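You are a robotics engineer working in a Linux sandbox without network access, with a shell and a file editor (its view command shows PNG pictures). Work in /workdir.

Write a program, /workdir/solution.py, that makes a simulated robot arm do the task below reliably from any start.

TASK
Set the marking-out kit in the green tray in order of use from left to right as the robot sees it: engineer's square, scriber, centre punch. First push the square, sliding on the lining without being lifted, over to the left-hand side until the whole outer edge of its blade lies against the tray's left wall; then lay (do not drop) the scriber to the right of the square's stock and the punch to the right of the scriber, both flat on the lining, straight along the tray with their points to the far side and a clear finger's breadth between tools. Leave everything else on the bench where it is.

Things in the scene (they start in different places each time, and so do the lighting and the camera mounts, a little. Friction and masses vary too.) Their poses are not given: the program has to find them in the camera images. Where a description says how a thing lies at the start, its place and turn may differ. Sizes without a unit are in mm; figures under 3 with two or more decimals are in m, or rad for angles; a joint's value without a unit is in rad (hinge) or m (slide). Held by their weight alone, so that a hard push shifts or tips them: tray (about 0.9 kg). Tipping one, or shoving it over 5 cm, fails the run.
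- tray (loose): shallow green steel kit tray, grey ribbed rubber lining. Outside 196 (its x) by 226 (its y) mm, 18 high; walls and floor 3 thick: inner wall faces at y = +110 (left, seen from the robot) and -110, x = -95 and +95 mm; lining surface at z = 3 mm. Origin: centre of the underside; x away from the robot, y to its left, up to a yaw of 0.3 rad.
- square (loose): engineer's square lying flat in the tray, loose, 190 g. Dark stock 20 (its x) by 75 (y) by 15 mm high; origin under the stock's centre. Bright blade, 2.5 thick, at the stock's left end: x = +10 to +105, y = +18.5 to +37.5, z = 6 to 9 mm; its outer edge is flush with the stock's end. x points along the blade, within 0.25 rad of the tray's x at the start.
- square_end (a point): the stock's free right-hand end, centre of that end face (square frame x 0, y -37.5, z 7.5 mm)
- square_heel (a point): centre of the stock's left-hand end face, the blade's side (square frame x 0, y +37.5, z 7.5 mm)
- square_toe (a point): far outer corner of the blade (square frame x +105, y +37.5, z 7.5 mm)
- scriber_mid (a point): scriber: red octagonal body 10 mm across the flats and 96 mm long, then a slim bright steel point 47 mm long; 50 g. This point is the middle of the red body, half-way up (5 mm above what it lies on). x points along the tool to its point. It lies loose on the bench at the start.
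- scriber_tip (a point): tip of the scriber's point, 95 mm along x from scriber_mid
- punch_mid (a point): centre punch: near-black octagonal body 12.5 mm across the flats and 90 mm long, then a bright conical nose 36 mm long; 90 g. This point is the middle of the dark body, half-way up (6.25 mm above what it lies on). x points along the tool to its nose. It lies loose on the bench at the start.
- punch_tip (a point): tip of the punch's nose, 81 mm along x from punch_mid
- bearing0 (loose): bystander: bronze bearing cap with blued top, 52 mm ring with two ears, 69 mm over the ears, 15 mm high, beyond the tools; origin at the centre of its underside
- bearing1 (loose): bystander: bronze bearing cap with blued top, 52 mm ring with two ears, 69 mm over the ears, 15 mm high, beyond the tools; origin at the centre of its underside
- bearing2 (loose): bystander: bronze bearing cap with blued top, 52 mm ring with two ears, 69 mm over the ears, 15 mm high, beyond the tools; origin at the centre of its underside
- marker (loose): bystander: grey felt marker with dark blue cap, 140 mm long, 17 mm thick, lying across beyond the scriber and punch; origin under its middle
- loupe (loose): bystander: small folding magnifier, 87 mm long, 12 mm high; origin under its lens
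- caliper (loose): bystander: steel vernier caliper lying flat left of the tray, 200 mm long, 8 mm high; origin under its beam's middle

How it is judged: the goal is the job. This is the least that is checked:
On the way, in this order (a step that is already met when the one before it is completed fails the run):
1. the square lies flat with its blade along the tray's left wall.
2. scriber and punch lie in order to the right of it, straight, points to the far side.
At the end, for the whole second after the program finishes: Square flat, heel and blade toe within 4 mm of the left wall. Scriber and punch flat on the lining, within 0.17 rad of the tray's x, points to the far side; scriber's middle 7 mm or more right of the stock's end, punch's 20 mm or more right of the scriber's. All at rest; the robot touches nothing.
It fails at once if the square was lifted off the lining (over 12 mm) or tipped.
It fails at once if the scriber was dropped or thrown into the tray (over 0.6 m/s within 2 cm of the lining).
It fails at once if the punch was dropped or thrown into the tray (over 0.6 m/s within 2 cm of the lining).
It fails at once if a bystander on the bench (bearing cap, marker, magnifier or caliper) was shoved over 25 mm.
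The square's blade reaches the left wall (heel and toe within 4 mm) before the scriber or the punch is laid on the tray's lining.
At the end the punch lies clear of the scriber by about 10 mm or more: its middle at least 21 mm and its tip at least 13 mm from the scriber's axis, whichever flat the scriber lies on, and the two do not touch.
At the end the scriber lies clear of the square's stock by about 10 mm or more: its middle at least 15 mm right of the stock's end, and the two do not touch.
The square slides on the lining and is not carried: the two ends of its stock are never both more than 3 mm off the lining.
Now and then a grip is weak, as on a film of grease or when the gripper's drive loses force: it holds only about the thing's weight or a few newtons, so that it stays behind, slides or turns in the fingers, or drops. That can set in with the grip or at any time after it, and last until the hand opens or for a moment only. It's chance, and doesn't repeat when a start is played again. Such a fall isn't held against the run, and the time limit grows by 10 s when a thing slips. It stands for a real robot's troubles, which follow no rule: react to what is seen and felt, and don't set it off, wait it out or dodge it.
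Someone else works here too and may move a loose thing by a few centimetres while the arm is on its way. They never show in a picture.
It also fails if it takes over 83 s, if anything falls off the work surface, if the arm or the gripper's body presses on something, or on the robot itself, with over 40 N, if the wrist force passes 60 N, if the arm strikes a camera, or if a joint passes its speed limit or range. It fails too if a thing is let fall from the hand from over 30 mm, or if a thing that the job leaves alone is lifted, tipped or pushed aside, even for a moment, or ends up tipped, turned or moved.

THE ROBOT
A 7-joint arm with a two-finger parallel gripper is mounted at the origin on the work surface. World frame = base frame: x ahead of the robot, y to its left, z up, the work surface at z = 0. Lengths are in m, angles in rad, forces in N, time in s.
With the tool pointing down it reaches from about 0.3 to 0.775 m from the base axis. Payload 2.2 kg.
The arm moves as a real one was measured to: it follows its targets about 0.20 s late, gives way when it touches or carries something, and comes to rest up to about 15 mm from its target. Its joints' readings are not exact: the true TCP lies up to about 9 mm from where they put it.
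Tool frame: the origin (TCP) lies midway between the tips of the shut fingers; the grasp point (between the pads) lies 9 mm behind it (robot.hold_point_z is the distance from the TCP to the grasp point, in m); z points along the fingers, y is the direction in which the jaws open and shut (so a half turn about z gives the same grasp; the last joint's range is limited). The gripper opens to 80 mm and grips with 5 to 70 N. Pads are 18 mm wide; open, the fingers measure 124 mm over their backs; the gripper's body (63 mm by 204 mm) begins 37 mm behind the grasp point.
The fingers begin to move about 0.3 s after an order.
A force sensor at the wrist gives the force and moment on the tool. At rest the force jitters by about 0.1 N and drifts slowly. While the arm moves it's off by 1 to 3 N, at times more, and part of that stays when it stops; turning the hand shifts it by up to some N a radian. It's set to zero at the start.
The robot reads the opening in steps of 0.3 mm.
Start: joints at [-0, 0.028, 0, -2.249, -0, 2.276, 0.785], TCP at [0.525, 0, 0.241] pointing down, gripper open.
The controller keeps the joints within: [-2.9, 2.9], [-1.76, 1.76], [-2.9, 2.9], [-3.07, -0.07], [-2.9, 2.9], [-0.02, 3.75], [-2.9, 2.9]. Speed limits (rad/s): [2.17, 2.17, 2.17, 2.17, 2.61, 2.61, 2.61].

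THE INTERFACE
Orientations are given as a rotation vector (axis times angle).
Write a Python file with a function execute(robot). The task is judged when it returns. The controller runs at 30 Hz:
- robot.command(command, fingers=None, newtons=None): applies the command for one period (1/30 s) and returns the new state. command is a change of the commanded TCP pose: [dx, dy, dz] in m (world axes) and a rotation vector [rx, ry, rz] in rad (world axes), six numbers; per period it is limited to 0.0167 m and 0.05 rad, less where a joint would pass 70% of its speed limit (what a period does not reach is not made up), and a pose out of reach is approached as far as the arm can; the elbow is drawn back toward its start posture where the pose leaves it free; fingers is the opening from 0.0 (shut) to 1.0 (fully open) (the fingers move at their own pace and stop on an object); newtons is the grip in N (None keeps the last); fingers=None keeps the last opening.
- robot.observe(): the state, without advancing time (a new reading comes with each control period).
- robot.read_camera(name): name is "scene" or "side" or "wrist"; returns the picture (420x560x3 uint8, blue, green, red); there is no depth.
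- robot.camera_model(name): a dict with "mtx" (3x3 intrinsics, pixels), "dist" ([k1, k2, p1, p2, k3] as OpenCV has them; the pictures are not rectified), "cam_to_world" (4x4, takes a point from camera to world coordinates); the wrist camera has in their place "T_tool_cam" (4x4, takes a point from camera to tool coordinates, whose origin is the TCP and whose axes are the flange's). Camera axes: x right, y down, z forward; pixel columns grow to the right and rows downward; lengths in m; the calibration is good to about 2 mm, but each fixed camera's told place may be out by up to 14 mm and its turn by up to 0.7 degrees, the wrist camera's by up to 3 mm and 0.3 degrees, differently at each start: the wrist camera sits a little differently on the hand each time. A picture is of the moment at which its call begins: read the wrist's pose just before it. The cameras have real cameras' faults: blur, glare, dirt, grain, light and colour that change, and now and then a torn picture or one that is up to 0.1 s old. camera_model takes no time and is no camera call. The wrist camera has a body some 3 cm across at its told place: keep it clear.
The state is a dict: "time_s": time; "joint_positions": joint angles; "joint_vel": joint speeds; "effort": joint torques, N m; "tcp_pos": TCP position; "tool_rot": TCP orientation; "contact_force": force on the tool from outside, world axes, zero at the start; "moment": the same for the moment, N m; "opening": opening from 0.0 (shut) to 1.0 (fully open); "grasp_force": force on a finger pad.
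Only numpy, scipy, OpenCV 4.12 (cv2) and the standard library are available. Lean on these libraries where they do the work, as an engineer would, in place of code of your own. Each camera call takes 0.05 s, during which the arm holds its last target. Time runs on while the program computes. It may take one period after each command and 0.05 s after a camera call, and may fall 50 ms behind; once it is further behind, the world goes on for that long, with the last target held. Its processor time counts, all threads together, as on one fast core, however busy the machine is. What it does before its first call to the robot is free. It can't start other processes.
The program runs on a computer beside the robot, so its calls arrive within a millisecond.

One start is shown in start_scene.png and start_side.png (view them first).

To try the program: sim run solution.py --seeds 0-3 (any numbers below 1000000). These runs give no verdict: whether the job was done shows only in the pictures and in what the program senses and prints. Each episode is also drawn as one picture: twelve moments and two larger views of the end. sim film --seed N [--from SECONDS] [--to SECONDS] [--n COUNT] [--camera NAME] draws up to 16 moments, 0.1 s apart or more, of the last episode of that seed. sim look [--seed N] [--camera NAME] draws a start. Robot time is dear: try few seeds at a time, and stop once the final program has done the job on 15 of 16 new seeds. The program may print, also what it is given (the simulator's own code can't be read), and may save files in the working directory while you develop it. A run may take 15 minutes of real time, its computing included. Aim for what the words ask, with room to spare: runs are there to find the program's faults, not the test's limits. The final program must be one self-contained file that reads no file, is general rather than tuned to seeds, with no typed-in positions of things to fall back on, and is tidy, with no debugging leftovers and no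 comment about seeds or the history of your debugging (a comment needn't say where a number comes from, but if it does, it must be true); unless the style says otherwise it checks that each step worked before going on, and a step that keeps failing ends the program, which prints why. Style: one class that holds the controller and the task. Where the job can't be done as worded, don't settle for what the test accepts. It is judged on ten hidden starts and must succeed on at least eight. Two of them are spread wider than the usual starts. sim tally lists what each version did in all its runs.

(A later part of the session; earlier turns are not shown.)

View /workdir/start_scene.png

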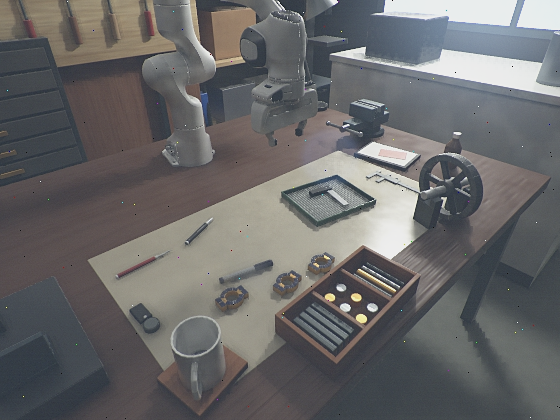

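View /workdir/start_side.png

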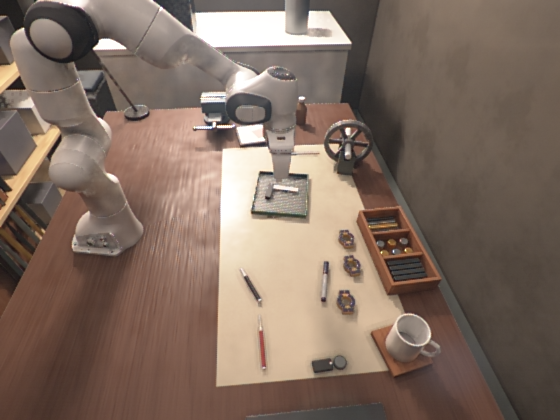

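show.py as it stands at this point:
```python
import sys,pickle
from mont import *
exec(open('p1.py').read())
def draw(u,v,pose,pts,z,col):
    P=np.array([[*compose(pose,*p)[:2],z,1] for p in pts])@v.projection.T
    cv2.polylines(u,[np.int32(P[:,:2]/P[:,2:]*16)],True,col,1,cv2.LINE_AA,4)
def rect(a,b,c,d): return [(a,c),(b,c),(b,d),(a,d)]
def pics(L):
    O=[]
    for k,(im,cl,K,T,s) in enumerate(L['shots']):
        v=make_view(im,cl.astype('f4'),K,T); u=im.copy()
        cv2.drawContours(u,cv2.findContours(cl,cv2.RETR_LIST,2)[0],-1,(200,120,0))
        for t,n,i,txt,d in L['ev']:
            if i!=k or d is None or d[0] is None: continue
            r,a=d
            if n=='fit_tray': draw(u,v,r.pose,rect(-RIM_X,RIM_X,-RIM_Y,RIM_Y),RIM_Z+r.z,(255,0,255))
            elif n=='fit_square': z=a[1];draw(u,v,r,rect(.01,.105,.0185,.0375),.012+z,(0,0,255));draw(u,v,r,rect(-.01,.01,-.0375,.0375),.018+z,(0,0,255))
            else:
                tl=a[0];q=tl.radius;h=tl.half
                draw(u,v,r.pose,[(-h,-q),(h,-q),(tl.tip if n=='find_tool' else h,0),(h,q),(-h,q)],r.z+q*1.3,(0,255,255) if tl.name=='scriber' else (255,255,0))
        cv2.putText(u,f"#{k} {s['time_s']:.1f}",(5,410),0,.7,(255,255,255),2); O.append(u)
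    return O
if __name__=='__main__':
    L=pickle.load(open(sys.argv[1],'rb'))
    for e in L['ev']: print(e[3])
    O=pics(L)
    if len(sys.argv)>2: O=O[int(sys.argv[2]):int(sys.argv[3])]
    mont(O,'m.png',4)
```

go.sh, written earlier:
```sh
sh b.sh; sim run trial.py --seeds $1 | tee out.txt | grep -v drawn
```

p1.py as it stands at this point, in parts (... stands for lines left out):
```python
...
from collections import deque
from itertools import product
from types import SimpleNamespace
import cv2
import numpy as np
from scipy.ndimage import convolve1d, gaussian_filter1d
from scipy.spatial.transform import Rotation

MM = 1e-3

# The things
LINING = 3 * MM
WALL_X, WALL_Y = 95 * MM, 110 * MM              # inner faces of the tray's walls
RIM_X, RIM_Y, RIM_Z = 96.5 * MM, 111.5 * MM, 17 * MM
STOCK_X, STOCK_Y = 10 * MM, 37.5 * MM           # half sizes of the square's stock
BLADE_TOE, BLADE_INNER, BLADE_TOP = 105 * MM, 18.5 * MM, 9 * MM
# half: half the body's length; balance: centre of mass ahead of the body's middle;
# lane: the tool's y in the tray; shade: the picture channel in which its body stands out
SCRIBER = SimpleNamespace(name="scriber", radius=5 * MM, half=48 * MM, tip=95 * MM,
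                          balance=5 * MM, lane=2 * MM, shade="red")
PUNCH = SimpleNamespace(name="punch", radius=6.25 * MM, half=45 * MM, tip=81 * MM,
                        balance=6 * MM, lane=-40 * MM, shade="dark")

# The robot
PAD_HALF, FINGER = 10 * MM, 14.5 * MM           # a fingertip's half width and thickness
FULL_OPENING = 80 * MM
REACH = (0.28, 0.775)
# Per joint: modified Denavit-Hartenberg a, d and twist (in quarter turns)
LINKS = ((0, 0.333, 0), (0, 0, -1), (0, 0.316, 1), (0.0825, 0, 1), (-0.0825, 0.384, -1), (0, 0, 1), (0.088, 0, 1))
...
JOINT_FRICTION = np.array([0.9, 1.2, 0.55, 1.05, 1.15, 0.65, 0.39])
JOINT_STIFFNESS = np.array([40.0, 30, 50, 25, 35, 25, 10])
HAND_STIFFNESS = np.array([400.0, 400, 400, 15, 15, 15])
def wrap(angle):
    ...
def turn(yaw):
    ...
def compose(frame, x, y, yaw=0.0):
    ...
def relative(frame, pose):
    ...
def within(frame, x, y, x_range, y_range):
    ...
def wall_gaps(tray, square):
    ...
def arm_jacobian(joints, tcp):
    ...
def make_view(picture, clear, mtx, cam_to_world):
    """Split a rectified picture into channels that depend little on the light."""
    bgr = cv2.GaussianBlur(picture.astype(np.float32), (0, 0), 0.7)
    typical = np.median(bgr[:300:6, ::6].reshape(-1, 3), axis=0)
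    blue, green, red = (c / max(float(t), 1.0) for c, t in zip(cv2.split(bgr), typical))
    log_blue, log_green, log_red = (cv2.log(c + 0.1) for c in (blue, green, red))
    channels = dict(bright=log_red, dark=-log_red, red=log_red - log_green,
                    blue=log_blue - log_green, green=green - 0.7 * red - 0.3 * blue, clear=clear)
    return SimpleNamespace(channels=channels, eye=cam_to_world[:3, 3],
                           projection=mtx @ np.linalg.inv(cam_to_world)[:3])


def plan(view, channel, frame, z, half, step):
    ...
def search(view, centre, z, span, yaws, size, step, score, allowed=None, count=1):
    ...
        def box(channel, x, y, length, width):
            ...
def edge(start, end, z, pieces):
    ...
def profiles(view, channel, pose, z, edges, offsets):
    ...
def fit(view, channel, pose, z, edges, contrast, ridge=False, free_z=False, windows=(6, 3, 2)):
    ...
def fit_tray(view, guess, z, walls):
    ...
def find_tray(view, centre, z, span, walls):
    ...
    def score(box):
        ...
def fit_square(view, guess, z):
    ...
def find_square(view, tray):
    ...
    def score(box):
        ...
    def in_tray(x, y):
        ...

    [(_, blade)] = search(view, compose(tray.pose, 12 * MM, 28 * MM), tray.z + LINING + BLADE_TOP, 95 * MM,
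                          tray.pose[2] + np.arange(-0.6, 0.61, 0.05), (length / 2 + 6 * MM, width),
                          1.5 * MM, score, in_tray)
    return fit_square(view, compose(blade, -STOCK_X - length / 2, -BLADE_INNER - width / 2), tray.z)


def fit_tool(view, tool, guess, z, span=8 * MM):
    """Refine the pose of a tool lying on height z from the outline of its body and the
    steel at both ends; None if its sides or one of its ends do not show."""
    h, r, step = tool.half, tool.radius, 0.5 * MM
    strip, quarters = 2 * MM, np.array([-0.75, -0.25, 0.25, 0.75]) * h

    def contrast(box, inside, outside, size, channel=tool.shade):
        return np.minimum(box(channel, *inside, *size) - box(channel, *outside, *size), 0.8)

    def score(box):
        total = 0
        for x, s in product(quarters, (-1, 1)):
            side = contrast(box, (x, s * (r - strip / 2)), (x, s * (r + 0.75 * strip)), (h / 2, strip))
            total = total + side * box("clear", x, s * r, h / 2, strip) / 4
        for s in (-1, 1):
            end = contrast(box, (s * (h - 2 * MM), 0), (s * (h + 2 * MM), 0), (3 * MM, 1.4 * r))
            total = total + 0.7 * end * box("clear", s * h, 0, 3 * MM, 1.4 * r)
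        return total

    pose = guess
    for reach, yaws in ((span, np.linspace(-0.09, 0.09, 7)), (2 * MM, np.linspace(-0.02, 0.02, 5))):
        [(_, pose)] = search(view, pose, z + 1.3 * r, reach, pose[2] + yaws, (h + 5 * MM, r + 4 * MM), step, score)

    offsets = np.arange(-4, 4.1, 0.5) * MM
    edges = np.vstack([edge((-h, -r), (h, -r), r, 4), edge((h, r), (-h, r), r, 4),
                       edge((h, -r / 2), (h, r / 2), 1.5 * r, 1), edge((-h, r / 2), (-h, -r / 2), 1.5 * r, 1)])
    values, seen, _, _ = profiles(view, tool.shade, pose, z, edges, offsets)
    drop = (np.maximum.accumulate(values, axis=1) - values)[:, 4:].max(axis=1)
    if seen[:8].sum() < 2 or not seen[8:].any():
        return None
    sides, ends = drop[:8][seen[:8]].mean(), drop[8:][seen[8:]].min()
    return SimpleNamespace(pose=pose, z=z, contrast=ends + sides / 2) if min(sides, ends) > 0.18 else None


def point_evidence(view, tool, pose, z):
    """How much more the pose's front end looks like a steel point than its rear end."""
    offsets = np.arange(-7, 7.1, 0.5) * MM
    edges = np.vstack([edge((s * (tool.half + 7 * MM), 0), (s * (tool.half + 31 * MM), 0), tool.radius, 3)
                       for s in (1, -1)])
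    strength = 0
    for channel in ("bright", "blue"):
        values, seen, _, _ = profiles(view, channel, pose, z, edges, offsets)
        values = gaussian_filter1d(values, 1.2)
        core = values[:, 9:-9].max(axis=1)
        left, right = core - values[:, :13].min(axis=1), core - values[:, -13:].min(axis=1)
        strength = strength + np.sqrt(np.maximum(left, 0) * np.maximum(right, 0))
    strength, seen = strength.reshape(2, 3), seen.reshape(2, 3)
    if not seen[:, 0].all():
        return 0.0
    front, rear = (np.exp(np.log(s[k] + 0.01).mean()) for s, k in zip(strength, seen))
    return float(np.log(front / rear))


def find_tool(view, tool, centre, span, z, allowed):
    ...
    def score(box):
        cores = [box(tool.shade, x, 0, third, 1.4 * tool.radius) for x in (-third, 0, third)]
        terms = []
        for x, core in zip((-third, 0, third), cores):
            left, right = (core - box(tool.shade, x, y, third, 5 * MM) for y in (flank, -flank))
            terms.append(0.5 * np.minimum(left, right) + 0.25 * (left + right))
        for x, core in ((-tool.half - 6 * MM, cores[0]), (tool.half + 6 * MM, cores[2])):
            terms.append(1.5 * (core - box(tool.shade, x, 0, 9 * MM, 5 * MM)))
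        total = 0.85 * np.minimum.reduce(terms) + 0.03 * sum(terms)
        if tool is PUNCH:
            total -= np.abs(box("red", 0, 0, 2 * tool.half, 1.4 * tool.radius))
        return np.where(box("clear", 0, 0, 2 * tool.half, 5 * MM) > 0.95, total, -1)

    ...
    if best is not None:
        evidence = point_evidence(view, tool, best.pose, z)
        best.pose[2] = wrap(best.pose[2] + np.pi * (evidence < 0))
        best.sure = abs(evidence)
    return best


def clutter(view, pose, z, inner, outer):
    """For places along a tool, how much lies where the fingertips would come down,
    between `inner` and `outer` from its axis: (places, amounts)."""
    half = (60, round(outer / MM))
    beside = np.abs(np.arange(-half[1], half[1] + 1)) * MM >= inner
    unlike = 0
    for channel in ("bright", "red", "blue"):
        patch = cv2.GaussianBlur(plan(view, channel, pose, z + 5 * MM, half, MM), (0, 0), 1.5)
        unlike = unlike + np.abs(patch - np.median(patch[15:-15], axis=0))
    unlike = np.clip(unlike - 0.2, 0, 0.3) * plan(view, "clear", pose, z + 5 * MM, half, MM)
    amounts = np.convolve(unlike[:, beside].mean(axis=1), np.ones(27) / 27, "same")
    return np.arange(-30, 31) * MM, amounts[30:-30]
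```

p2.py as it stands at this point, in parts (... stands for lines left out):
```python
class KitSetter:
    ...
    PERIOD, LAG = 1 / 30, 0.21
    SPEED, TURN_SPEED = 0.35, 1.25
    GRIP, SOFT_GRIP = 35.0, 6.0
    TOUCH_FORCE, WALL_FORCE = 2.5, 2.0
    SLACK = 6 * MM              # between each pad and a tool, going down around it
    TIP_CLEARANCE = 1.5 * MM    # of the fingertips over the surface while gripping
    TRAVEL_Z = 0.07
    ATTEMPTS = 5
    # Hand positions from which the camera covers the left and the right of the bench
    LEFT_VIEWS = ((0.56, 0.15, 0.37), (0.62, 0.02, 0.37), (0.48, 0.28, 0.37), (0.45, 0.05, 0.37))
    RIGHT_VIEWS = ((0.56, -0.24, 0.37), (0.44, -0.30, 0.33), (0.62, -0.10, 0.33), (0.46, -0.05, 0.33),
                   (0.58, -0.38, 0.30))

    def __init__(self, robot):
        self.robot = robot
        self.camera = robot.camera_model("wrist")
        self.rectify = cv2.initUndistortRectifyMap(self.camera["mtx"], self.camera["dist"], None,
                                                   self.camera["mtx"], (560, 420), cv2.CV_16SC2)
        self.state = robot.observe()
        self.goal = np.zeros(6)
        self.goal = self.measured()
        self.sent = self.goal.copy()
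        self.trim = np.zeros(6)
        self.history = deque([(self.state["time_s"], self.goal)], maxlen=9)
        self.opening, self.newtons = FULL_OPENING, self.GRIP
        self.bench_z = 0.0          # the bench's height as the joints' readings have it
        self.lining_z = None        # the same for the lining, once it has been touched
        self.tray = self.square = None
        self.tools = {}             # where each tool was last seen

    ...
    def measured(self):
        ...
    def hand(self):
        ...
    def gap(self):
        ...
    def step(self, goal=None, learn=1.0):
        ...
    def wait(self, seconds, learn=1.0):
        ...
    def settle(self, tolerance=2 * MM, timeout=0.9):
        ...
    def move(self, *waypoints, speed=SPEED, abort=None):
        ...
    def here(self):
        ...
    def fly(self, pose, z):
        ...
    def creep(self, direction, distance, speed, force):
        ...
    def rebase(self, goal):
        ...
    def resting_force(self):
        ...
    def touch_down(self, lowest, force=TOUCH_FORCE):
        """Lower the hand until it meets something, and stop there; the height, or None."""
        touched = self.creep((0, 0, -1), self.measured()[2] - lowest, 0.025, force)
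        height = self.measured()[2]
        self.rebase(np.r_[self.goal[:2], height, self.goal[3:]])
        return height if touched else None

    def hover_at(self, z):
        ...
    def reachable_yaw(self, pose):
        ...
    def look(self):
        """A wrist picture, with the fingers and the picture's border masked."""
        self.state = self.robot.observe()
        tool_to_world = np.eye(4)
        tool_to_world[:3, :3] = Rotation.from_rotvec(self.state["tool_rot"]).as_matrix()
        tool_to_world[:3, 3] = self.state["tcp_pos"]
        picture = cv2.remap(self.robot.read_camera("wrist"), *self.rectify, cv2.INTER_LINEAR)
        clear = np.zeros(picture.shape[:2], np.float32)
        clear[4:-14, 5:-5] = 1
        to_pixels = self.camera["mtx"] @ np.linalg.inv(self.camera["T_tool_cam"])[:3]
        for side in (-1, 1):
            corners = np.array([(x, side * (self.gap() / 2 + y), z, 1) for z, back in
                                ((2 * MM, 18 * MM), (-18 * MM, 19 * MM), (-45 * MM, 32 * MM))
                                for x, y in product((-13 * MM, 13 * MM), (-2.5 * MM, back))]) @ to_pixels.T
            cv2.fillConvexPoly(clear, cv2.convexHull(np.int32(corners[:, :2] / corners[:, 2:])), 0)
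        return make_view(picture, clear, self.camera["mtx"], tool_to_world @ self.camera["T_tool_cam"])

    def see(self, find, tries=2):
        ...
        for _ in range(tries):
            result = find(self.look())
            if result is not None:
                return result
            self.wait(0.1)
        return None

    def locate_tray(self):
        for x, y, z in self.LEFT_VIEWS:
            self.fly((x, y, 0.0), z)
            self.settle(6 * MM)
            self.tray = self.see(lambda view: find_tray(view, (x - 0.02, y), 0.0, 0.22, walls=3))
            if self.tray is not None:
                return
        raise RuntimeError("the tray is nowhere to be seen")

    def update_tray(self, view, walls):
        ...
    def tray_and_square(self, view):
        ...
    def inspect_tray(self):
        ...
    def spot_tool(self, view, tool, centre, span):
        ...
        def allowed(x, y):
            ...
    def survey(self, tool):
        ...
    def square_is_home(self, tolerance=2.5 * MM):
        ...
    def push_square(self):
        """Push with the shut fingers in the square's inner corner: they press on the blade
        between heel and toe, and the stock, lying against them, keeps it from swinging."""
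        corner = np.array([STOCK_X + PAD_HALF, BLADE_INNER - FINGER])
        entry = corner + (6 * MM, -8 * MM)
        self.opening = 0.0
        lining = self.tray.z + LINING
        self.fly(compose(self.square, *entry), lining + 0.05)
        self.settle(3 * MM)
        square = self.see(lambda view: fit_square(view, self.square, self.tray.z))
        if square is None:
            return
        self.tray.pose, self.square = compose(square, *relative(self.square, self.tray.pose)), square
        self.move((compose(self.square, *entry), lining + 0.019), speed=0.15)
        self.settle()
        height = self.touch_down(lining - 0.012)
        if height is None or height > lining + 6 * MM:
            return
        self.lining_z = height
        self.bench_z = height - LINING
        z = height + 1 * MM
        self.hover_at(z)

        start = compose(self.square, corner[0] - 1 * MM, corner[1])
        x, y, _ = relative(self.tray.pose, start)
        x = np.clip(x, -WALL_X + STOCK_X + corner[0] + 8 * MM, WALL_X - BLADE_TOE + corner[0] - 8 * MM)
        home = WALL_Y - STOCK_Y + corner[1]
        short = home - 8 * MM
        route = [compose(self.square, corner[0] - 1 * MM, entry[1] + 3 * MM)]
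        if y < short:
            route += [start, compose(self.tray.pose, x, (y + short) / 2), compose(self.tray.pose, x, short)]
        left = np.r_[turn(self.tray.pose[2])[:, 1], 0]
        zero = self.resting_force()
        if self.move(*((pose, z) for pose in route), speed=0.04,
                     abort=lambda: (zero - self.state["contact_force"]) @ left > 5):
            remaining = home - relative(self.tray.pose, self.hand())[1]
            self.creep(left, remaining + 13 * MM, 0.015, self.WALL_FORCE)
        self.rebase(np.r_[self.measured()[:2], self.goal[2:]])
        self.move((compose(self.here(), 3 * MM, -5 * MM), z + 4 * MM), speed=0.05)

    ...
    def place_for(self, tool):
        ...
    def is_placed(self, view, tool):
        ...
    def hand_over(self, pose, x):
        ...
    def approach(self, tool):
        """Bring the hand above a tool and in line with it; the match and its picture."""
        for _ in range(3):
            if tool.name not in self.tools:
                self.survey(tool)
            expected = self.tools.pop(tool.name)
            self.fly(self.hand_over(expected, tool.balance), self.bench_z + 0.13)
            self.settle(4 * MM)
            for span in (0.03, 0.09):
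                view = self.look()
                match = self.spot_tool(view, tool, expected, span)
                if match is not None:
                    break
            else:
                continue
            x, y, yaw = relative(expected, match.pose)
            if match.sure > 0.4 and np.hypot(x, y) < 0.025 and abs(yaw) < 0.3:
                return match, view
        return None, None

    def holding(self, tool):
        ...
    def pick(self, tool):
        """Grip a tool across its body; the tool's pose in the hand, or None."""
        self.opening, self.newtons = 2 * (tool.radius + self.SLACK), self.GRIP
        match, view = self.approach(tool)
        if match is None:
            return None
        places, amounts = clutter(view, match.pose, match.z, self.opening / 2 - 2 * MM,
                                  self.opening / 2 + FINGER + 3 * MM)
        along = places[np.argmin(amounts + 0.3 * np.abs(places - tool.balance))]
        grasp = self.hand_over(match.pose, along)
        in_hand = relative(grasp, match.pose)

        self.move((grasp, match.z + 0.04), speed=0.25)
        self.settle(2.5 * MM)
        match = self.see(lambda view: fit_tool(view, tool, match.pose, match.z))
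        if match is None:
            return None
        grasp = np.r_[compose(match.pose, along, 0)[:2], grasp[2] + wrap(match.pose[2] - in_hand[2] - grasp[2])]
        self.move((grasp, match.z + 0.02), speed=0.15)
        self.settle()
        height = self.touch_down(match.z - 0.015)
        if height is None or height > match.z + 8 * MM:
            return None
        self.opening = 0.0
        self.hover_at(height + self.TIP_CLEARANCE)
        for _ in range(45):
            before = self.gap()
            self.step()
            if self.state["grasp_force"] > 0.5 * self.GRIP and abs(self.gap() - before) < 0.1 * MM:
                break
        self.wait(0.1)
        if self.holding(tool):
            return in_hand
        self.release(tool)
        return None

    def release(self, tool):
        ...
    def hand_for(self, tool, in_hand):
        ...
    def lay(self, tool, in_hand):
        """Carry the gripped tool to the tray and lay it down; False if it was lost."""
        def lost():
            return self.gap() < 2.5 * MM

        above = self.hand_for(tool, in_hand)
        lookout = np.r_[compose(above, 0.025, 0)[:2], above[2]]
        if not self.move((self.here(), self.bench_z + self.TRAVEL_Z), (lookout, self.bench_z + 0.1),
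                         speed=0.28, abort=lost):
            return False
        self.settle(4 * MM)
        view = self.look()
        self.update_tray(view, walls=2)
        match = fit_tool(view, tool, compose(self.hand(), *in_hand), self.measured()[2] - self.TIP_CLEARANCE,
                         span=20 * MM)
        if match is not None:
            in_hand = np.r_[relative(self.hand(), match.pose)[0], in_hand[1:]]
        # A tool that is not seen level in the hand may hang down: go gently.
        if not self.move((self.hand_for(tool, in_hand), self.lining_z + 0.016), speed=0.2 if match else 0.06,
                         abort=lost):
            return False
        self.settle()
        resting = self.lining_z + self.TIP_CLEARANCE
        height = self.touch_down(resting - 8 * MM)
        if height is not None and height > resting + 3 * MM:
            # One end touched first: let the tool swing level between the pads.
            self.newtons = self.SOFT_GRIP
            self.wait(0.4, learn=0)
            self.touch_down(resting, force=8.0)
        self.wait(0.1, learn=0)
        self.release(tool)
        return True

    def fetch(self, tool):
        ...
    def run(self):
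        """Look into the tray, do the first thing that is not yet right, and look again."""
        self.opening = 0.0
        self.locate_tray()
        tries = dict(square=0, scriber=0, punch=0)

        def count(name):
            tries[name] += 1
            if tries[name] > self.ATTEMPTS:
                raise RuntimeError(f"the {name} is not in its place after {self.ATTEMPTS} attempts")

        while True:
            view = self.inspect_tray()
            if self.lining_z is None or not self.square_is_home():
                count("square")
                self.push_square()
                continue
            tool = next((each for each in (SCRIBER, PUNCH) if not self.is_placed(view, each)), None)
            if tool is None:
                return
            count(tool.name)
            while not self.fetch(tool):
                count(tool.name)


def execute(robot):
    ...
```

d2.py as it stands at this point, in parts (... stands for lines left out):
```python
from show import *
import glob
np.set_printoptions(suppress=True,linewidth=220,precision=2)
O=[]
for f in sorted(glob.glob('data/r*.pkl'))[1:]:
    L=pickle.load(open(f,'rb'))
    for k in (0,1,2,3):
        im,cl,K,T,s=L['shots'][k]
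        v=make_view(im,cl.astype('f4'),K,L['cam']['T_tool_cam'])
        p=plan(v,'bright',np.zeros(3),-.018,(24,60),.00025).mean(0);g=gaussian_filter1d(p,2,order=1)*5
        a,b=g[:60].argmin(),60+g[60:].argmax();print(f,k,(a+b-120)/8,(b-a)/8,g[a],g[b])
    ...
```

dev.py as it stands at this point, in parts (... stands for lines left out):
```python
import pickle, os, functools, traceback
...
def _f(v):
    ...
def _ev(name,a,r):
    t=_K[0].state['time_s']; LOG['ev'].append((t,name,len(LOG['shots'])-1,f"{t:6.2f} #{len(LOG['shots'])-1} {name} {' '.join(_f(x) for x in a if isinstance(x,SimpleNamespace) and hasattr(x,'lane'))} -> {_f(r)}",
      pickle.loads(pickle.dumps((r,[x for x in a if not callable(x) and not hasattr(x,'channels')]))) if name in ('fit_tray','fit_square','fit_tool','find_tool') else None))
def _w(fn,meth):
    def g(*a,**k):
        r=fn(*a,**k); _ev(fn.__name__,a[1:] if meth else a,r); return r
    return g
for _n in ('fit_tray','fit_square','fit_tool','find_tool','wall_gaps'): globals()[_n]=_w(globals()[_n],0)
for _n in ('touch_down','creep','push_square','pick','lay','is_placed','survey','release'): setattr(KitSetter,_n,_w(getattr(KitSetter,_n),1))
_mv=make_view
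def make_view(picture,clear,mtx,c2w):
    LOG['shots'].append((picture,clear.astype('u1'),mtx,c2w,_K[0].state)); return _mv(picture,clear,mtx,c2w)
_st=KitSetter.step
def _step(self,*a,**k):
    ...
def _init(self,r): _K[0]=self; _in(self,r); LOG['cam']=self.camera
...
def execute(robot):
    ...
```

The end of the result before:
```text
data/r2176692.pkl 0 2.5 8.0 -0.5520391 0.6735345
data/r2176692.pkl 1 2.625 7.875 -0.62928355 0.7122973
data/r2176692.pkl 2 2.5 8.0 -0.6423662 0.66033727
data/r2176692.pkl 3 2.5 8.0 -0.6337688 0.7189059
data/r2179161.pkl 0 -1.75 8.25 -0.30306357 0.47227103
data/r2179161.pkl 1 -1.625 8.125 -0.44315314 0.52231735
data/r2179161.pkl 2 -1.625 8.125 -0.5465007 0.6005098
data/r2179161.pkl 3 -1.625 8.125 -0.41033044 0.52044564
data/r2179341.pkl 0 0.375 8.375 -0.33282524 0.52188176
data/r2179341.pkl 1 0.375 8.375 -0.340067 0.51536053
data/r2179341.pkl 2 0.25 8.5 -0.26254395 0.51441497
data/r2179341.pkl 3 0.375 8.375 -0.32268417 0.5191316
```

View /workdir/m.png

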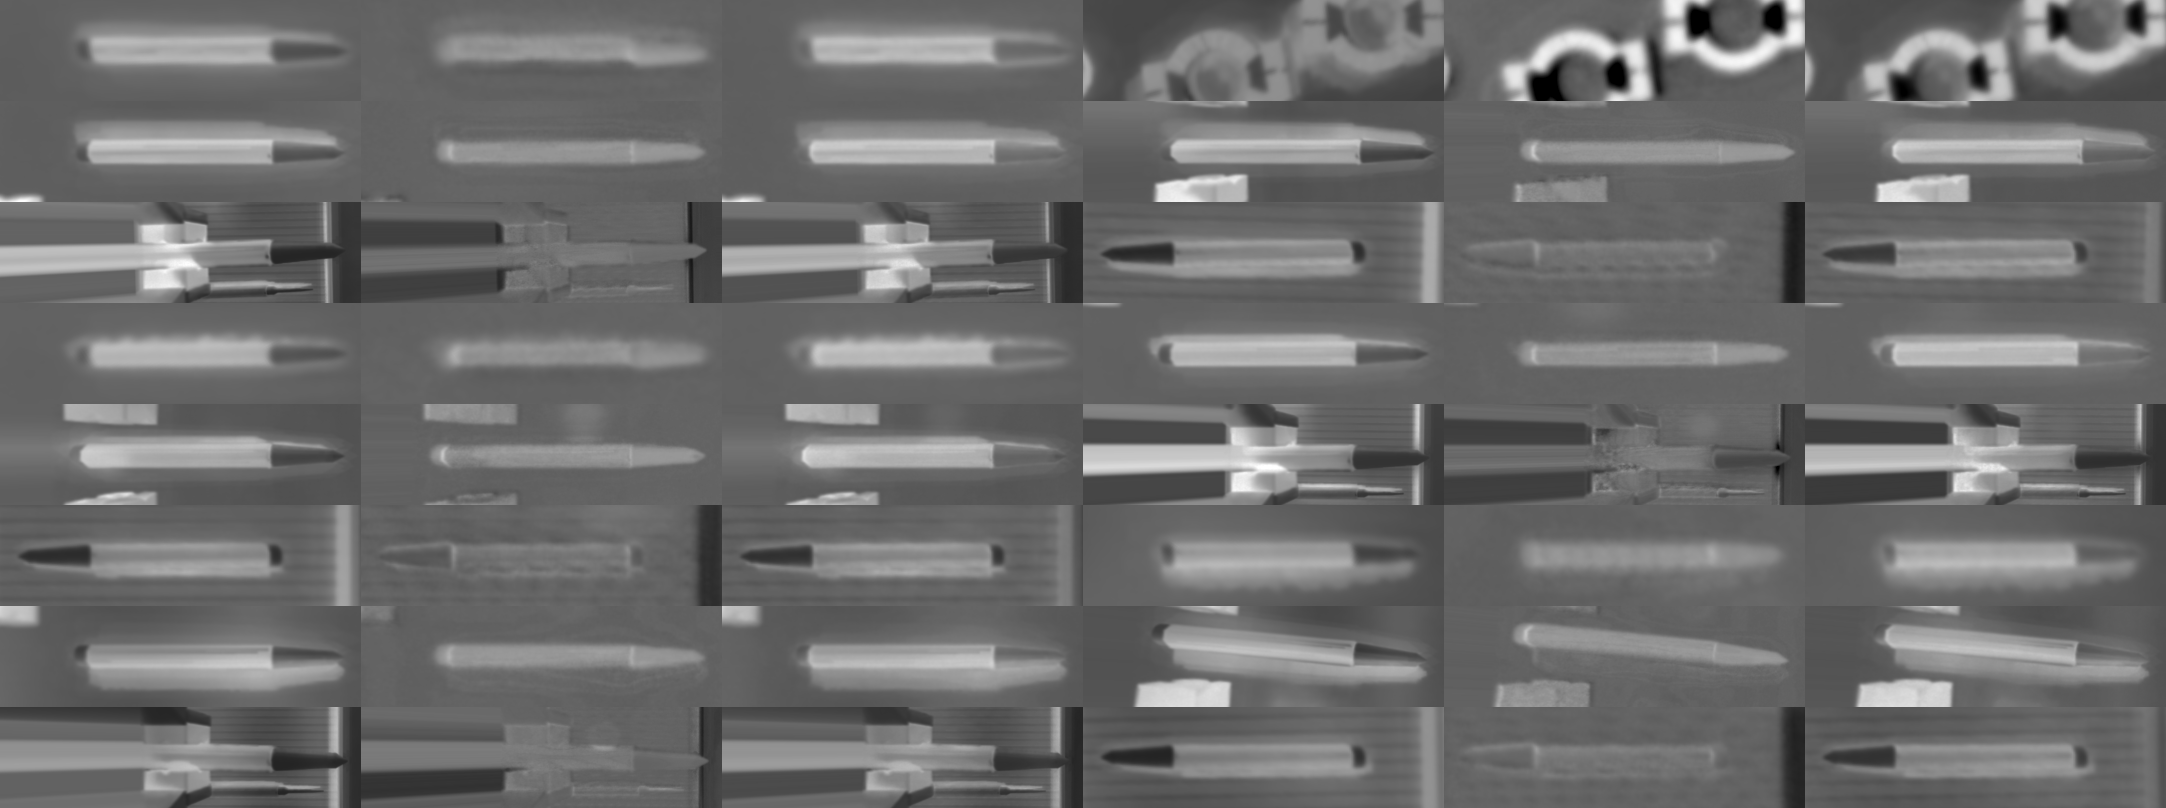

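```bash
cd /workdir; python3 - <<'E'
s=open('p1.py').read()
s=s.replace("96.5 * MM, 111.5 * MM, 17 * MM","97.3 * MM, 112.4 * MM, 17 * MM    # centre line of the rolled rim")
s=s.replace("np.median(bgr[:300:6, ::6].reshape(-1, 3), axis=0)","np.percentile(bgr[:300:6, ::6].reshape(-1, 3), 75, axis=0)")
s=s.replace('''    channels = dict(bright=log_red, dark=-log_red, red=log_red - log_green,
                    blue=log_blue - log_green, green=green - 0.7 * red - 0.3 * blue, clear=clear)''','''    channels = dict(bright=log_red, dark=-log_red, red=log_red - log_green, blue=log_blue - log_green,
                    green=green - 0.7 * red - 0.3 * blue, clear=clear,
                    slate=3 * (log_blue - log_green) - log_red)   # dark steel is bluer than a shadow''')
s=s.replace('''lane: the tool's y in the tray; shade: the picture channel in which its body stands out''','''lane: the tool's y in the tray; shade, outline: the channels that show its body and its sides''')
s=s.replace('shade="red")','shade="red", outline="red")').replace('shade="dark")','shade="dark", outline="slate")')
i=s.index('def fit_tool');j=s.index('def point_evidence')
s=s[:i]+'''def fit_tool(view, tool, guess, z, span=8 * MM, swing=0.09):
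    """Refine the pose of a tool lying on height z from the outline of its body and the
    steel at both ends; None if its sides or one of its ends do not show."""
    h, r = tool.half, tool.radius

    def score(box):
        def contrast(channel, inside, outside, size):
            seen = box("clear", *outside, *size)
            return np.minimum(box(channel, *inside, *size) - box(channel, *outside, *size), 0.8) * seen

        total = 0
        for s in (-1, 1):
            for x in np.array([-0.75, -0.25, 0.25, 0.75]) * h:
                total += contrast(tool.outline, (x, s * (r - MM)), (x, s * (r + 1.5 * MM)), (h / 2, 2 * MM)) / 4
            cap = s * (h + 2 * MM)
            total += 0.7 * contrast(tool.shade, (s * (h - 2 * MM), 0), (cap, 0), (3 * MM, 1.4 * r))
            for y in (-r - MM, r + MM):
                total += 0.15 * contrast("bright", (cap, 0), (cap, y), (3 * MM, r))
        return total

    pose = guess
    for reach, yaws in ((span, np.linspace(-swing, swing, 7)), (2 * MM, np.linspace(-0.02, 0.02, 5))):
        [(_, pose)] = search(view, pose, z + 1.3 * r, reach, pose[2] + yaws, (h + 5 * MM, 2 * r + 2 * MM),
                             0.5 * MM, score)

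    def drops(channel, edges):
        values, seen, _, _ = profiles(view, channel, pose, z, np.vstack(edges), np.arange(-4, 4.1, 0.5) * MM)
        return (np.maximum.accumulate(values, axis=1) - values)[seen, 4:].max(axis=1)

    sides = drops(tool.outline, [edge((-s * h, -s * r), (s * h, -s * r), r, 4) for s in (-1, 1)])
    ends = drops(tool.shade, [edge((s * h, -s * r / 2), (s * h, s * r / 2), 1.5 * r, 1) for s in (-1, 1)])
    if len(sides) < 2 or len(ends) == 0 or min(sides.mean(), ends.min()) < tool.contrast:
        return None
    return SimpleNamespace(pose=pose, z=z, contrast=ends.min() + sides.mean() / 2)


'''+s[j:]
s=s.replace('outline="red")','outline="red", contrast=0.15)').replace('outline="slate")','outline="slate", contrast=0.22)')
s=s.replace('''            total -= np.abs(box("red", 0, 0, 2 * tool.half, 1.4 * tool.radius))
''','''            red, blue = (box(channel, 0, 0, 2 * tool.half, 1.4 * tool.radius) for channel in ("red", "blue"))
            total -= np.maximum(np.abs(red) - 0.08, 0) + np.maximum(blue - 0.22, 0)
''')
s=s.replace('''def clutter(''','''def pads_offset(view, hand, z):
    """How far to the left of the TCP the shut pads appear, which is the camera's error."""
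    across = plan(view, "bright", hand, z + 18 * MM, (24, 60), 0.25 * MM).mean(axis=0)
    slope = maximum_filter1d(gaussian_filter1d(across, 2, order=1), 3)
    fall = maximum_filter1d(-gaussian_filter1d(across, 2, order=1), 3)
    shifts = np.arange(-18, 19)
    dark_block = slope[60 + shifts + 33] + fall[60 + shifts - 33]
    return shifts[np.argmax(dark_block)] * 0.25 * MM if dark_block.max() > 0.04 else 0.0


def clutter(''')
s=s.replace('''    slope = maximum_filter1d(gaussian_filter1d(across, 2, order=1), 3)
    fall = maximum_filter1d(-gaussian_filter1d(across, 2, order=1), 3)
    shifts = np.arange(-18, 19)
    dark_block = slope[60 + shifts + 33] + fall[60 + shifts - 33]
    return shifts[np.argmax(dark_block)] * 0.25 * MM if dark_block.max() > 0.04 else 0.0''','''    slope = gaussian_filter1d(across, 3, order=1)
    shifts, pad = np.arange(-18, 19), 33
    dark_block = slope[60 + shifts + pad] - slope[60 + shifts - pad]
    return shifts[np.argmax(dark_block)] * 0.25 * MM if dark_block.max() > 0.03 else 0.0''')
open('p1.py','w').write(s)

s=open('p2.py').read()
s=s.replace('''    def locate_tray(self):''','''    def align_camera(self):
        """Correct the camera's sideways place on the hand from its view of the shut fingers."""
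        if self.gap() < 1 * MM:
            offsets = [pads_offset(self.look(), self.hand(), self.measured()[2]) for _ in range(3)]
            self.mount[1, 3] += np.median(offsets)

    def locate_tray(self):''')
s=s.replace('''        self.rectify = cv2''','''        self.mount = np.array(self.camera["T_tool_cam"])
        self.rectify = cv2''').replace('np.linalg.inv(self.camera["T_tool_cam"])','np.linalg.inv(self.mount)').replace('tool_to_world @ self.camera["T_tool_cam"]','tool_to_world @ self.mount')
s=s.replace("        self.locate_tray()\n        tries","        self.locate_tray()\n        self.align_camera()\n        tries")
s=s.replace("self.measured()[2] - lowest, 0.025, force)","self.measured()[2] - lowest, 0.02, force)")
s=s.replace("lining + 0.019)","lining + 0.018)").replace("self.move((grasp, match.z + 0.02), speed=0.15)","self.move((grasp, match.z + 0.017), speed=0.12)").replace("self.lining_z + 0.016)","self.lining_z + 0.012)")
s=s.replace("RIGHT_VIEWS = ((0.56, -0.24, 0.37)","RIGHT_VIEWS = ((0.55, -0.25, 0.40)")
s=s.replace("self.bench_z + 0.13)\n            self.settle(4 * MM)","self.bench_z + 0.15)\n            self.settle(4 * MM)")
s=s.replace('''            x, y, yaw = relative(expected, match.pose)
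            if match.sure > 0.4 and np.hypot(x, y) < 0.025 and abs(yaw) < 0.3:
                return match, view
''','''            if match.sure < 0.4 and abs(wrap(match.pose[2] - expected[2])) > np.pi / 2:
                match.pose[2] = wrap(match.pose[2] + np.pi)
            x, y, yaw = relative(expected, match.pose)
            if match.sure >= 0.4 and np.hypot(x, y) < 0.025 and abs(yaw) < 0.3:
                return match, view
''')
s=s.replace("fit_tool(view, tool, match.pose, match.z))","fit_tool(view, tool, match.pose, match.z, swing=0.045))").replace("span=20 * MM)","span=15 * MM, swing=0.03)")
open('p2.py','w').write(s)
E
sed -i "s/'wall_gaps')/'wall_gaps','pads_offset')/" dev.py
cat > d3.py <<'E'
from show import *
import glob
np.set_printoptions(suppress=True,linewidth=220,precision=3)
for f in sorted(glob.glob('data/r*.pkl'))[1:]:
    L=pickle.load(open(f,'rb'))
    for t,n,i,txt,d in L['ev']:
        if n=='fit_tool' and (d[0] is not None or d[1][2]>.05):
            im,cl,K,T,s=L['shots'][i];v=make_view(im,cl.astype('f4'),K,T);tool=PUNCH if d[1][0].name=='punch' else SCRIBER
            m=fit_tool(v,tool,d[1][1],d[1][2],*( (.015,.03) if d[1][2]>.05 else ()));old=d[0].pose if d[0] else d[1][1]
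            print(f,i,tool.name,round(s['tcp_pos'][2],2),m and (relative(old,m.pose)*[1e3,1e3,1],round(m.contrast,2)))
E
python3 d3.py; sh go.sh 28-29;  for f in $(grep -o 'data/r.*pkl' out.txt); do python3 show.py $f | grep -Ev 'fit_tool.*None|creep|release'; cp m.png ${f%.pkl}.png; done
```

```text
data/r2176692.pkl 4 scriber 0.37 (array([-0.005, -0.5  ,  0.   ]), np.float32(0.67))
data/r2176692.pkl 4 punch 0.37 (array([ 0.005, -0.5  ,  0.   ]), np.float32(1.19))
data/r2176692.pkl 4 punch 0.37 (array([ 0.955, -1.465,  0.01 ]), np.float32(0.63))
data/r2176692.pkl 5 scriber 0.13 (array([-0.5 , -0.5 , -0.01]), np.float32(0.82))
data/r2176692.pkl 6 scriber 0.04 (array([ 0.  ,  0.  , -0.01]), np.float32(0.86))
data/r2176692.pkl 7 scriber 0.1 (array([ 0.025, -1.   ,  0.03 ]), np.float32(0.98))
data/r2176692.pkl 8 scriber 0.2 (array([-0.5 , -0.5 ,  0.01]), np.float32(0.89))
data/r2176692.pkl 9 punch 0.13 (array([-0.5, -0. ,  0. ]), np.float32(1.22))
data/r2176692.pkl 10 punch 0.04 None
data/r2176692.pkl 11 punch 0.1 (array([ 0.01, -0.5 ,  0.02]), np.float32(1.1))
data/r2176692.pkl 12 scriber 0.2 (array([-0.  , -0.5 ,  0.01]), np.float32(0.9))
data/r2176692.pkl 12 punch 0.2 (array([ 0.  ,  0.  , -0.01]), np.float32(0.94))
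data/r2179161.pkl 4 scriber 0.37 (array([-0.5,  0.5,  0. ]), np.float32(0.65))
data/r2179161.pkl 4 punch 0.37 (array([-0.5  ,  0.005,  0.   ]), np.float32(1.23))
data/r2179161.pkl 5 scriber 0.14 (array([0., 0., 0.]), np.float32(0.88))
data/r2179161.pkl 6 scriber 0.04 (array([ 0.005,  0.5  , -0.01 ]), np.float32(0.91))
data/r2179161.pkl 7 scriber 0.1 (array([ 0.391, -2.547,  0.07 ]), np.float32(0.95))
data/r2179161.pkl 8 scriber 0.22 (array([0.  , 0.  , 0.01]), np.float32(0.48))
data/r2179161.pkl 9 punch 0.13 (array([-0.5  ,  0.005,  0.   ]), np.float32(1.3))
data/r2179161.pkl 10 punch 0.04 (array([ 0.005, -0.005,  0.01 ]), np.float32(1.1))
data/r2179161.pkl 11 punch 0.1 None
data/r2179161.pkl 12 scriber 0.22 (array([0.  , 0.  , 0.01]), np.float32(0.5))
data/r2179161.pkl 12 punch 0.22 (array([0.005, 0.   , 0.   ]), np.float32(0.96))
data/r2179341.pkl 4 scriber 0.37 (array([0., 0., 0.]), np.float32(0.48))
data/r2179341.pkl 4 punch 0.37 (array([0., 0., 0.]), np.float32(0.92))
data/r2179341.pkl 5 scriber 0.13 (array([ 0.005, -0.5  ,  0.   ]), np.float32(0.65))
data/r2179341.pkl 6 scriber 0.14 (array([0., 0., 0.]), np.float32(0.81))
data/r2179341.pkl 7 scriber 0.13 (array([0., 0., 0.]), np.float32(0.67))
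data/r2179341.pkl 8 scriber 0.04 (array([ 0.5  , -0.005,  0.   ]), np.float32(0.69))
data/r2179341.pkl 9 scriber 0.11 (array([ 0.02, -0.51,  0.02]), np.float32(0.97))
data/r2179341.pkl 10 scriber 0.22 (array([0.  , 0.  , 0.01]), np.float32(0.83))
data/r2179341.pkl 11 punch 0.13 (array([0., 0., 0.]), np.float32(1.03))
data/r2179341.pkl 12 punch 0.04 (array([ 0.5 , -1.51, -0.02]), np.float32(0.83))
data/r2179341.pkl 13 punch 0.1 None
data/r2179341.pkl 14 scriber 0.22 (array([0.  , 0.  , 0.01]), np.float32(0.83))
data/r2179341.pkl 14 punch 0.22 (array([0., 0., 0.]), np.float32(1.0))
seed 28: ran (60.85 s, 0.62 s of it while the program computed)
  peaks (forces smoothed over 0.04 s; joint_speed as a share of its limit): {'wrist_N': 8.0, 'joint_speed': 0.49}
  printed:
    No grip on the punch.
    No grip on the punch.
    No grip on the punch.
    No grip on the punch.
    Stopped: the punch is not in its place after 5 attempts.
    data/r2182477.pkl
seed 29: ran (83.34 s, 0.91 s of it while the program computed)
  peaks (forces smoothed over 0.04 s; joint_speed as a share of its limit): {'wrist_N': 11.22, 'joint_speed': 0.48}
  printed:
    The kit is set out.
    data/r2183265.pkl
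2 run
  1.37 #0 fit_tray  -> {pose=[0.4699, 0.1834, -0.2817] z=-0.0013 seen=33 matched=26}
  1.48 #1 pads_offset  -> 0.0003
  1.52 #2 pads_offset  -> 0.0003
  1.57 #3 pads_offset  -> 0.0003
  3.06 #4 fit_tray  -> {pose=[0.4686, 0.1887, -0.2728] z=0.0021 seen=34 matched=32}
  3.06 #4 fit_square  -> [0.4624, 0.1779, -0.0481]
  4.44 #5 fit_square  -> [0.4577, 0.1824, -0.0337]
  6.89 #5 touch_down  -> 0.0071
 11.43 #5 push_square  -> None
 12.99 #6 fit_tray  -> {pose=[0.4691, 0.1892, -0.2754] z=0.0021 seen=40 matched=38}
 12.99 #6 fit_square  -> [0.4672, 0.2645, -0.2669]
 12.99 #6 wall_gaps  -> [0.0006, -0.0003]
 12.99 #6 find_tool scriber -> None
 12.99 #6 is_placed scriber -> False
 15.31 #7 fit_tool scriber -> {pose=[0.6213, -0.0757, 0.4609] z=0.0041 contrast=0.2811}
 15.31 #7 find_tool scriber -> {pose=[0.6213, -0.0757, -2.6807] z=0.0041 contrast=0.2811 sure=2.3897}
 15.31 #7 fit_tool punch -> {pose=[0.5544, -0.3588, 2.9452] z=0.0041 contrast=0.6581}
 15.31 #7 find_tool punch -> {pose=[0.5544, -0.3588, 2.9452] z=0.0041 contrast=0.6581 sure=2.6003}
 15.31 #7 survey scriber -> None
 17.33 #8 fit_tool scriber -> {pose=[0.623, -0.0641, 0.4709] z=0.0041 contrast=0.5670}
 17.33 #8 find_tool scriber -> {pose=[0.623, -0.0641, -2.6707] z=0.0041 contrast=0.5670 sure=3.0962}
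 18.65 #9 fit_tool scriber -> {pose=[0.6214, -0.0609, -2.6707] z=0.0041 contrast=0.5437}
 20.77 #9 touch_down  -> 0.0056
 21.40 #9 pick scriber -> [0.005, 0.0, -3.1416]
 24.40 #10 fit_tray  -> {pose=[0.4624, 0.1951, -0.2688] z=0.0037 seen=27 matched=27}
 24.40 #10 fit_tool scriber -> {pose=[0.4277, 0.1994, -0.3149] z=0.1014 contrast=0.7670}
 26.68 #10 touch_down  -> 0.0080
 27.25 #10 lay scriber -> True
 30.65 #11 fit_tray  -> {pose=[0.4691, 0.1893, -0.2746] z=0.0020 seen=40 matched=37}
 30.65 #11 fit_square  -> [0.4669, 0.2647, -0.2697]
 30.65 #11 wall_gaps  -> [0.0005, -0.0]
 30.65 #11 fit_tool scriber -> {pose=[0.451, 0.1971, 2.8571] z=0.0050 contrast=0.3703}
 30.65 #11 find_tool scriber -> {pose=[0.451, 0.1971, -0.2845] z=0.0050 contrast=0.3703 sure=2.3751}
 30.65 #11 is_placed scriber -> True
 30.65 #11 find_tool punch -> None
 30.65 #11 is_placed punch -> False
 33.47 #12 fit_tool punch -> {pose=[0.5534, -0.3505, 2.9652] z=0.0041 contrast=0.8551}
 33.47 #12 find_tool punch -> {pose=[0.5534, -0.3505, 2.9652] z=0.0041 contrast=0.8551 sure=2.6820}
 34.97 #13 fit_tool punch -> {pose=[0.5535, -0.3469, 2.9652] z=0.0041 contrast=0.7662}
 37.05 #13 touch_down  -> 0.0060
 37.68 #13 pick punch -> [0.006, 0.0, -3.1416]
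 41.28 #14 fit_tray  -> {pose=[0.4618, 0.1948, -0.2696] z=0.0020 seen=14 matched=14}
 41.28 #14 fit_tool punch -> {pose=[0.4217, 0.1574, -0.3147] z=0.1013 contrast=0.9923}
 43.60 #14 touch_down  -> 0.0082
 44.17 #14 lay punch -> True
 47.57 #15 fit_tray  -> {pose=[0.469, 0.1893, -0.2747] z=0.0019 seen=40 matched=37}
 47.57 #15 fit_square  -> [0.467, 0.2647, -0.2692]
 47.57 #15 wall_gaps  -> [0.0004, -0.0002]
 47.57 #15 fit_tool scriber -> {pose=[0.451, 0.1971, 2.8671] z=0.0049 contrast=0.4160}
 47.57 #15 find_tool scriber -> {pose=[0.451, 0.1971, -0.2745] z=0.0049 contrast=0.4160 sure=2.4456}
 47.57 #15 is_placed scriber -> True
 47.57 #15 find_tool punch -> None
 47.57 #15 is_placed punch -> False
 48.48 #16 fit_tool punch -> {pose=[0.4419, 0.1516, 2.9752] z=0.0049 contrast=0.6090}
 48.48 #16 find_tool punch -> {pose=[0.4419, 0.1516, -0.1663] z=0.0049 contrast=0.6090 sure=1.9632}
 50.10 #18 pick punch -> None
 51.37 #19 find_tool punch -> None
 51.42 #20 find_tool punch -> None
 53.63 #21 fit_tool punch -> {pose=[0.6431, -0.4315, 0.4009] z=0.0041 contrast=0.6228}
 53.63 #21 find_tool punch -> {pose=[0.6431, -0.4315, 0.4009] z=0.0041 contrast=0.6228 sure=0.7507}
 53.63 #21 survey punch -> None
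 55.98 #22 fit_tool punch -> {pose=[0.6415, -0.4211, 0.4509] z=0.0041 contrast=0.4183}
 55.98 #22 find_tool punch -> {pose=[0.6415, -0.4211, 0.4509] z=0.0041 contrast=0.4183 sure=0.0836}
 56.80 #23 fit_tool punch -> {pose=[0.6419, -0.4211, 0.4309] z=0.0041 contrast=0.5125}
 56.80 #23 find_tool punch -> {pose=[0.6419, -0.4211, -2.7107] z=0.0041 contrast=0.5125 sure=0.1330}
 56.80 #23 pick punch -> None
 57.25 #24 fit_tool punch -> {pose=[0.642, -0.4213, 0.4409] z=0.0041 contrast=0.4908}
 57.25 #24 find_tool punch -> {pose=[0.642, -0.4213, 0.4409] z=0.0041 contrast=0.4908 sure=0.0103}
 57.70 #25 fit_tool punch -> {pose=[0.6417, -0.4211, 0.4409] z=0.0041 contrast=0.5220}
 57.70 #25 find_tool punch -> {pose=[0.6417, -0.4211, 0.4409] z=0.0041 contrast=0.5220 sure=0.0482}
 58.15 #26 fit_tool punch -> {pose=[0.6417, -0.4214, 0.4409] z=0.0041 contrast=0.5399}
 58.15 #26 find_tool punch -> {pose=[0.6417, -0.4214, 0.4409] z=0.0041 contrast=0.5399 sure=0.0248}
 58.15 #26 pick punch -> None
 58.60 #27 fit_tool punch -> {pose=[0.6419, -0.4209, 0.4409] z=0.0041 contrast=0.4819}
 58.60 #27 find_tool punch -> {pose=[0.6419, -0.4209, -2.7007] z=0.0041 contrast=0.4819 sure=0.0474}
 59.05 #28 fit_tool punch -> {pose=[0.642, -0.4211, 0.4409] z=0.0041 contrast=0.4893}
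 59.05 #28 find_tool punch -> {pose=[0.642, -0.4211, 0.4409] z=0.0041 contrast=0.4893 sure=0.0318}
 59.50 #29 fit_tool punch -> {pose=[0.642, -0.4214, 0.4209] z=0.0041 contrast=0.5456}
 59.50 #29 find_tool punch -> {pose=[0.642, -0.4214, 0.4209] z=0.0041 contrast=0.5456 sure=0.0985}
 59.50 #29 pick punch -> None
  1.37 #0 fit_tray  -> {pose=[0.6432, 0.1844, -0.1394] z=0.0044 seen=25 matched=23}
  1.42 #1 pads_offset  -> -0.0015
  1.47 #2 pads_offset  -> -0.0015
  1.52 #3 pads_offset  -> -0.0015
  3.33 #4 fit_tray  -> {pose=[0.64, 0.1904, -0.1299] z=0.0042 seen=33 matched=28}
  3.33 #4 fit_square  -> [0.5782, 0.1778, -0.1974]
  4.85 #5 fit_square  -> [0.5754, 0.1828, -0.1809]
  7.40 #5 touch_down  -> 0.0083
 12.17 #5 push_square  -> None
 13.67 #6 fit_tray  -> {pose=[0.6404, 0.1911, -0.1332] z=0.0041 seen=40 matched=31}
 13.67 #6 fit_square  -> [0.5842, 0.2707, -0.1297]
 13.67 #6 wall_gaps  -> [0.001, 0.0007]
 13.67 #6 find_tool scriber -> None
 13.67 #6 is_placed scriber -> False
 15.98 #7 fit_tool scriber -> {pose=[0.4224, -0.1913, 0.8154] z=0.0053 contrast=0.6078}
 15.98 #7 find_tool scriber -> {pose=[0.4224, -0.1913, -2.3262] z=0.0053 contrast=0.6078 sure=2.3069}
 15.98 #7 fit_tool punch -> {pose=[0.4066, -0.3664, 2.6989] z=0.0053 contrast=0.8370}
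 15.98 #7 find_tool punch -> {pose=[0.4066, -0.3664, -0.4427] z=0.0053 contrast=0.8370 sure=2.6150}
 15.98 #7 survey scriber -> None
 18.82 #8 fit_tool scriber -> {pose=[0.4268, -0.1794, 0.8354] z=0.0053 contrast=0.6426}
 18.82 #8 find_tool scriber -> {pose=[0.4268, -0.1794, -2.3062] z=0.0053 contrast=0.6426 sure=2.7047}
 20.13 #9 fit_tool scriber -> {pose=[0.4276, -0.1754, -2.3062] z=0.0053 contrast=0.8779}
 22.48 #9 touch_down  -> 0.0039
 23.12 #9 pick scriber -> [-0.005, -0.0, 0.0]
 26.32 #10 fit_tray  -> {pose=[0.6373, 0.1919, -0.1365] z=0.0078 seen=24 matched=23}
 26.32 #10 fit_tool scriber -> {pose=[0.644, 0.1925, -0.0945] z=0.1006 contrast=0.7937}
 28.73 #10 touch_down  -> 0.0092
 29.30 #10 lay scriber -> True
 30.80 #11 fit_tray  -> {pose=[0.6405, 0.1896, -0.1374] z=0.0064 seen=40 matched=38}
 30.80 #11 fit_square  -> [0.5851, 0.2701, -0.1291]
 30.80 #11 wall_gaps  -> [0.0003, -0.0006]
 30.80 #11 fit_tool scriber -> {pose=[0.6218, 0.1923, 3.0034] z=0.0094 contrast=0.7184}
 30.80 #11 find_tool scriber -> {pose=[0.6218, 0.1923, -0.1382] z=0.0094 contrast=0.7184 sure=1.9507}
 30.80 #11 is_placed scriber -> True
 30.80 #11 find_tool punch -> None
 30.80 #11 is_placed punch -> False
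 33.99 #12 fit_tool punch -> {pose=[0.4068, -0.3573, 2.7189] z=0.0053 contrast=1.1006}
 33.99 #12 find_tool punch -> {pose=[0.4068, -0.3573, -0.4227] z=0.0053 contrast=1.1006 sure=2.6866}
 35.38 #13 fit_tool punch -> {pose=[0.4078, -0.3539, -0.4127] z=0.0053 contrast=1.2293}
 37.56 #13 touch_down  -> 0.0048
 38.19 #13 pick punch -> [-0.006, -0.0, 0.0]
 41.59 #14 fit_tray  -> {pose=[0.6367, 0.1917, -0.1375] z=0.0064 seen=13 matched=13}
 44.58 #14 touch_down  -> 0.0091
 45.14 #14 lay punch -> True
 46.67 #15 fit_tray  -> {pose=[0.6404, 0.1898, -0.1343] z=0.0066 seen=37 matched=35}
 46.67 #15 fit_square  -> [0.585, 0.2701, -0.1295]
 46.67 #15 wall_gaps  -> [0.0003, -0.0002]
 46.67 #15 fit_tool scriber -> {pose=[0.6217, 0.1924, 3.0034] z=0.0096 contrast=0.7261}
 46.67 #15 find_tool scriber -> {pose=[0.6217, 0.1924, -0.1382] z=0.0096 contrast=0.7261 sure=2.1232}
 46.67 #15 is_placed scriber -> True
 46.67 #15 find_tool punch -> None
 46.67 #15 is_placed punch -> False
 47.92 #16 fit_tool punch -> {pose=[0.6179, 0.1508, 2.9934] z=0.0096 contrast=0.8870}
 47.92 #16 find_tool punch -> {pose=[0.6179, 0.1508, -0.1482] z=0.0096 contrast=0.8870 sure=2.2995}
 49.24 #17 fit_tool punch -> {pose=[0.6153, 0.1538, -0.1482] z=0.0096 contrast=0.9941}
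 51.52 #17 touch_down  -> 0.0086
 52.16 #17 pick punch -> [-0.006, 0.0, 0.0]
 53.16 #18 fit_tray  -> {pose=[0.6364, 0.1914, -0.1325] z=0.0066 seen=15 matched=15}
 56.24 #18 touch_down  -> 0.0095
 56.81 #18 lay punch -> True
 58.34 #19 fit_tray  -> {pose=[0.6403, 0.19, -0.1347] z=0.0060 seen=40 matched=36}
 58.34 #19 fit_square  -> [0.5847, 0.2701, -0.1277]
 58.34 #19 wall_gaps  -> [0.0005, -0.0002]
 58.34 #19 fit_tool scriber -> {pose=[0.6216, 0.1922, 3.0034] z=0.0090 contrast=0.6846}
 58.34 #19 find_tool scriber -> {pose=[0.6216, 0.1922, -0.1382] z=0.0090 contrast=0.6846 sure=1.5874}
 58.34 #19 is_placed scriber -> True
 58.34 #19 find_tool punch -> None
 58.34 #19 is_placed punch -> False
 59.68 #20 find_tool punch -> None
 59.73 #21 fit_tool punch -> {pose=[0.6168, 0.1512, 3.0034] z=0.0090 contrast=0.8549}
 59.73 #21 find_tool punch -> {pose=[0.6168, 0.1512, -0.1382] z=0.0090 contrast=0.8549 sure=2.2268}
 61.12 #22 fit_tool punch -> {pose=[0.614, 0.1536, -0.1232] z=0.0090 contrast=0.9960}
 63.33 #22 touch_down  -> 0.0085
 63.97 #22 pick punch -> [-0.006, -0.0, 0.0]
 64.93 #23 fit_tray  -> {pose=[0.6366, 0.1913, -0.1326] z=0.0060 seen=15 matched=15}
 68.02 #23 touch_down  -> 0.0097
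 68.58 #23 lay punch -> True
 70.12 #24 fit_tray  -> {pose=[0.6407, 0.1897, -0.136] z=0.0062 seen=40 matched=34}
 70.12 #24 fit_square  -> [0.5847, 0.2701, -0.1273]
 70.12 #24 wall_gaps  -> [0.0005, -0.0005]
 70.12 #24 fit_tool scriber -> {pose=[0.6216, 0.1925, 3.0034] z=0.0092 contrast=0.6854}
 70.12 #24 find_tool scriber -> {pose=[0.6216, 0.1925, -0.1382] z=0.0092 contrast=0.6854 sure=1.8260}
 70.12 #24 is_placed scriber -> True
 70.12 #24 find_tool punch -> None
 70.12 #24 is_placed punch -> False
 71.46 #25 find_tool punch -> None
 71.51 #26 fit_tool punch -> {pose=[0.6169, 0.1511, 3.0134] z=0.0092 contrast=0.9147}
 71.51 #26 find_tool punch -> {pose=[0.6169, 0.1511, -0.1282] z=0.0092 contrast=0.9147 sure=2.2190}
 72.89 #27 fit_tool punch -> {pose=[0.6146, 0.1529, -0.1282] z=0.0092 contrast=0.9703}
 75.11 #27 touch_down  -> 0.0085
 75.74 #27 pick punch -> [-0.006, -0.0, 0.0]
 76.71 #28 fit_tray  -> {pose=[0.6365, 0.1916, -0.1348] z=0.0062 seen=15 matched=15}
 79.79 #28 touch_down  -> 0.0095
 80.36 #28 lay punch -> True
 81.89 #29 fit_tray  -> {pose=[0.6407, 0.1898, -0.1349] z=0.0061 seen=40 matched=37}
 81.89 #29 fit_square  -> [0.5848, 0.2701, -0.1268]
 81.89 #29 wall_gaps  -> [0.0004, -0.0004]
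 81.89 #29 fit_tool scriber -> {pose=[0.6215, 0.1921, 3.0034] z=0.0091 contrast=0.6952}
 81.89 #29 find_tool scriber -> {pose=[0.6215, 0.1921, -0.1382] z=0.0091 contrast=0.6952 sure=1.6580}
 81.89 #29 is_placed scriber -> True
 81.89 #29 fit_tool punch -> {pose=[0.6192, 0.1494, 2.9834] z=0.0091 contrast=0.8195}
 81.89 #29 find_tool punch -> {pose=[0.6192, 0.1494, -0.1582] z=0.0091 contrast=0.8195 sure=2.3282}
 81.89 #29 is_placed punch -> True
```

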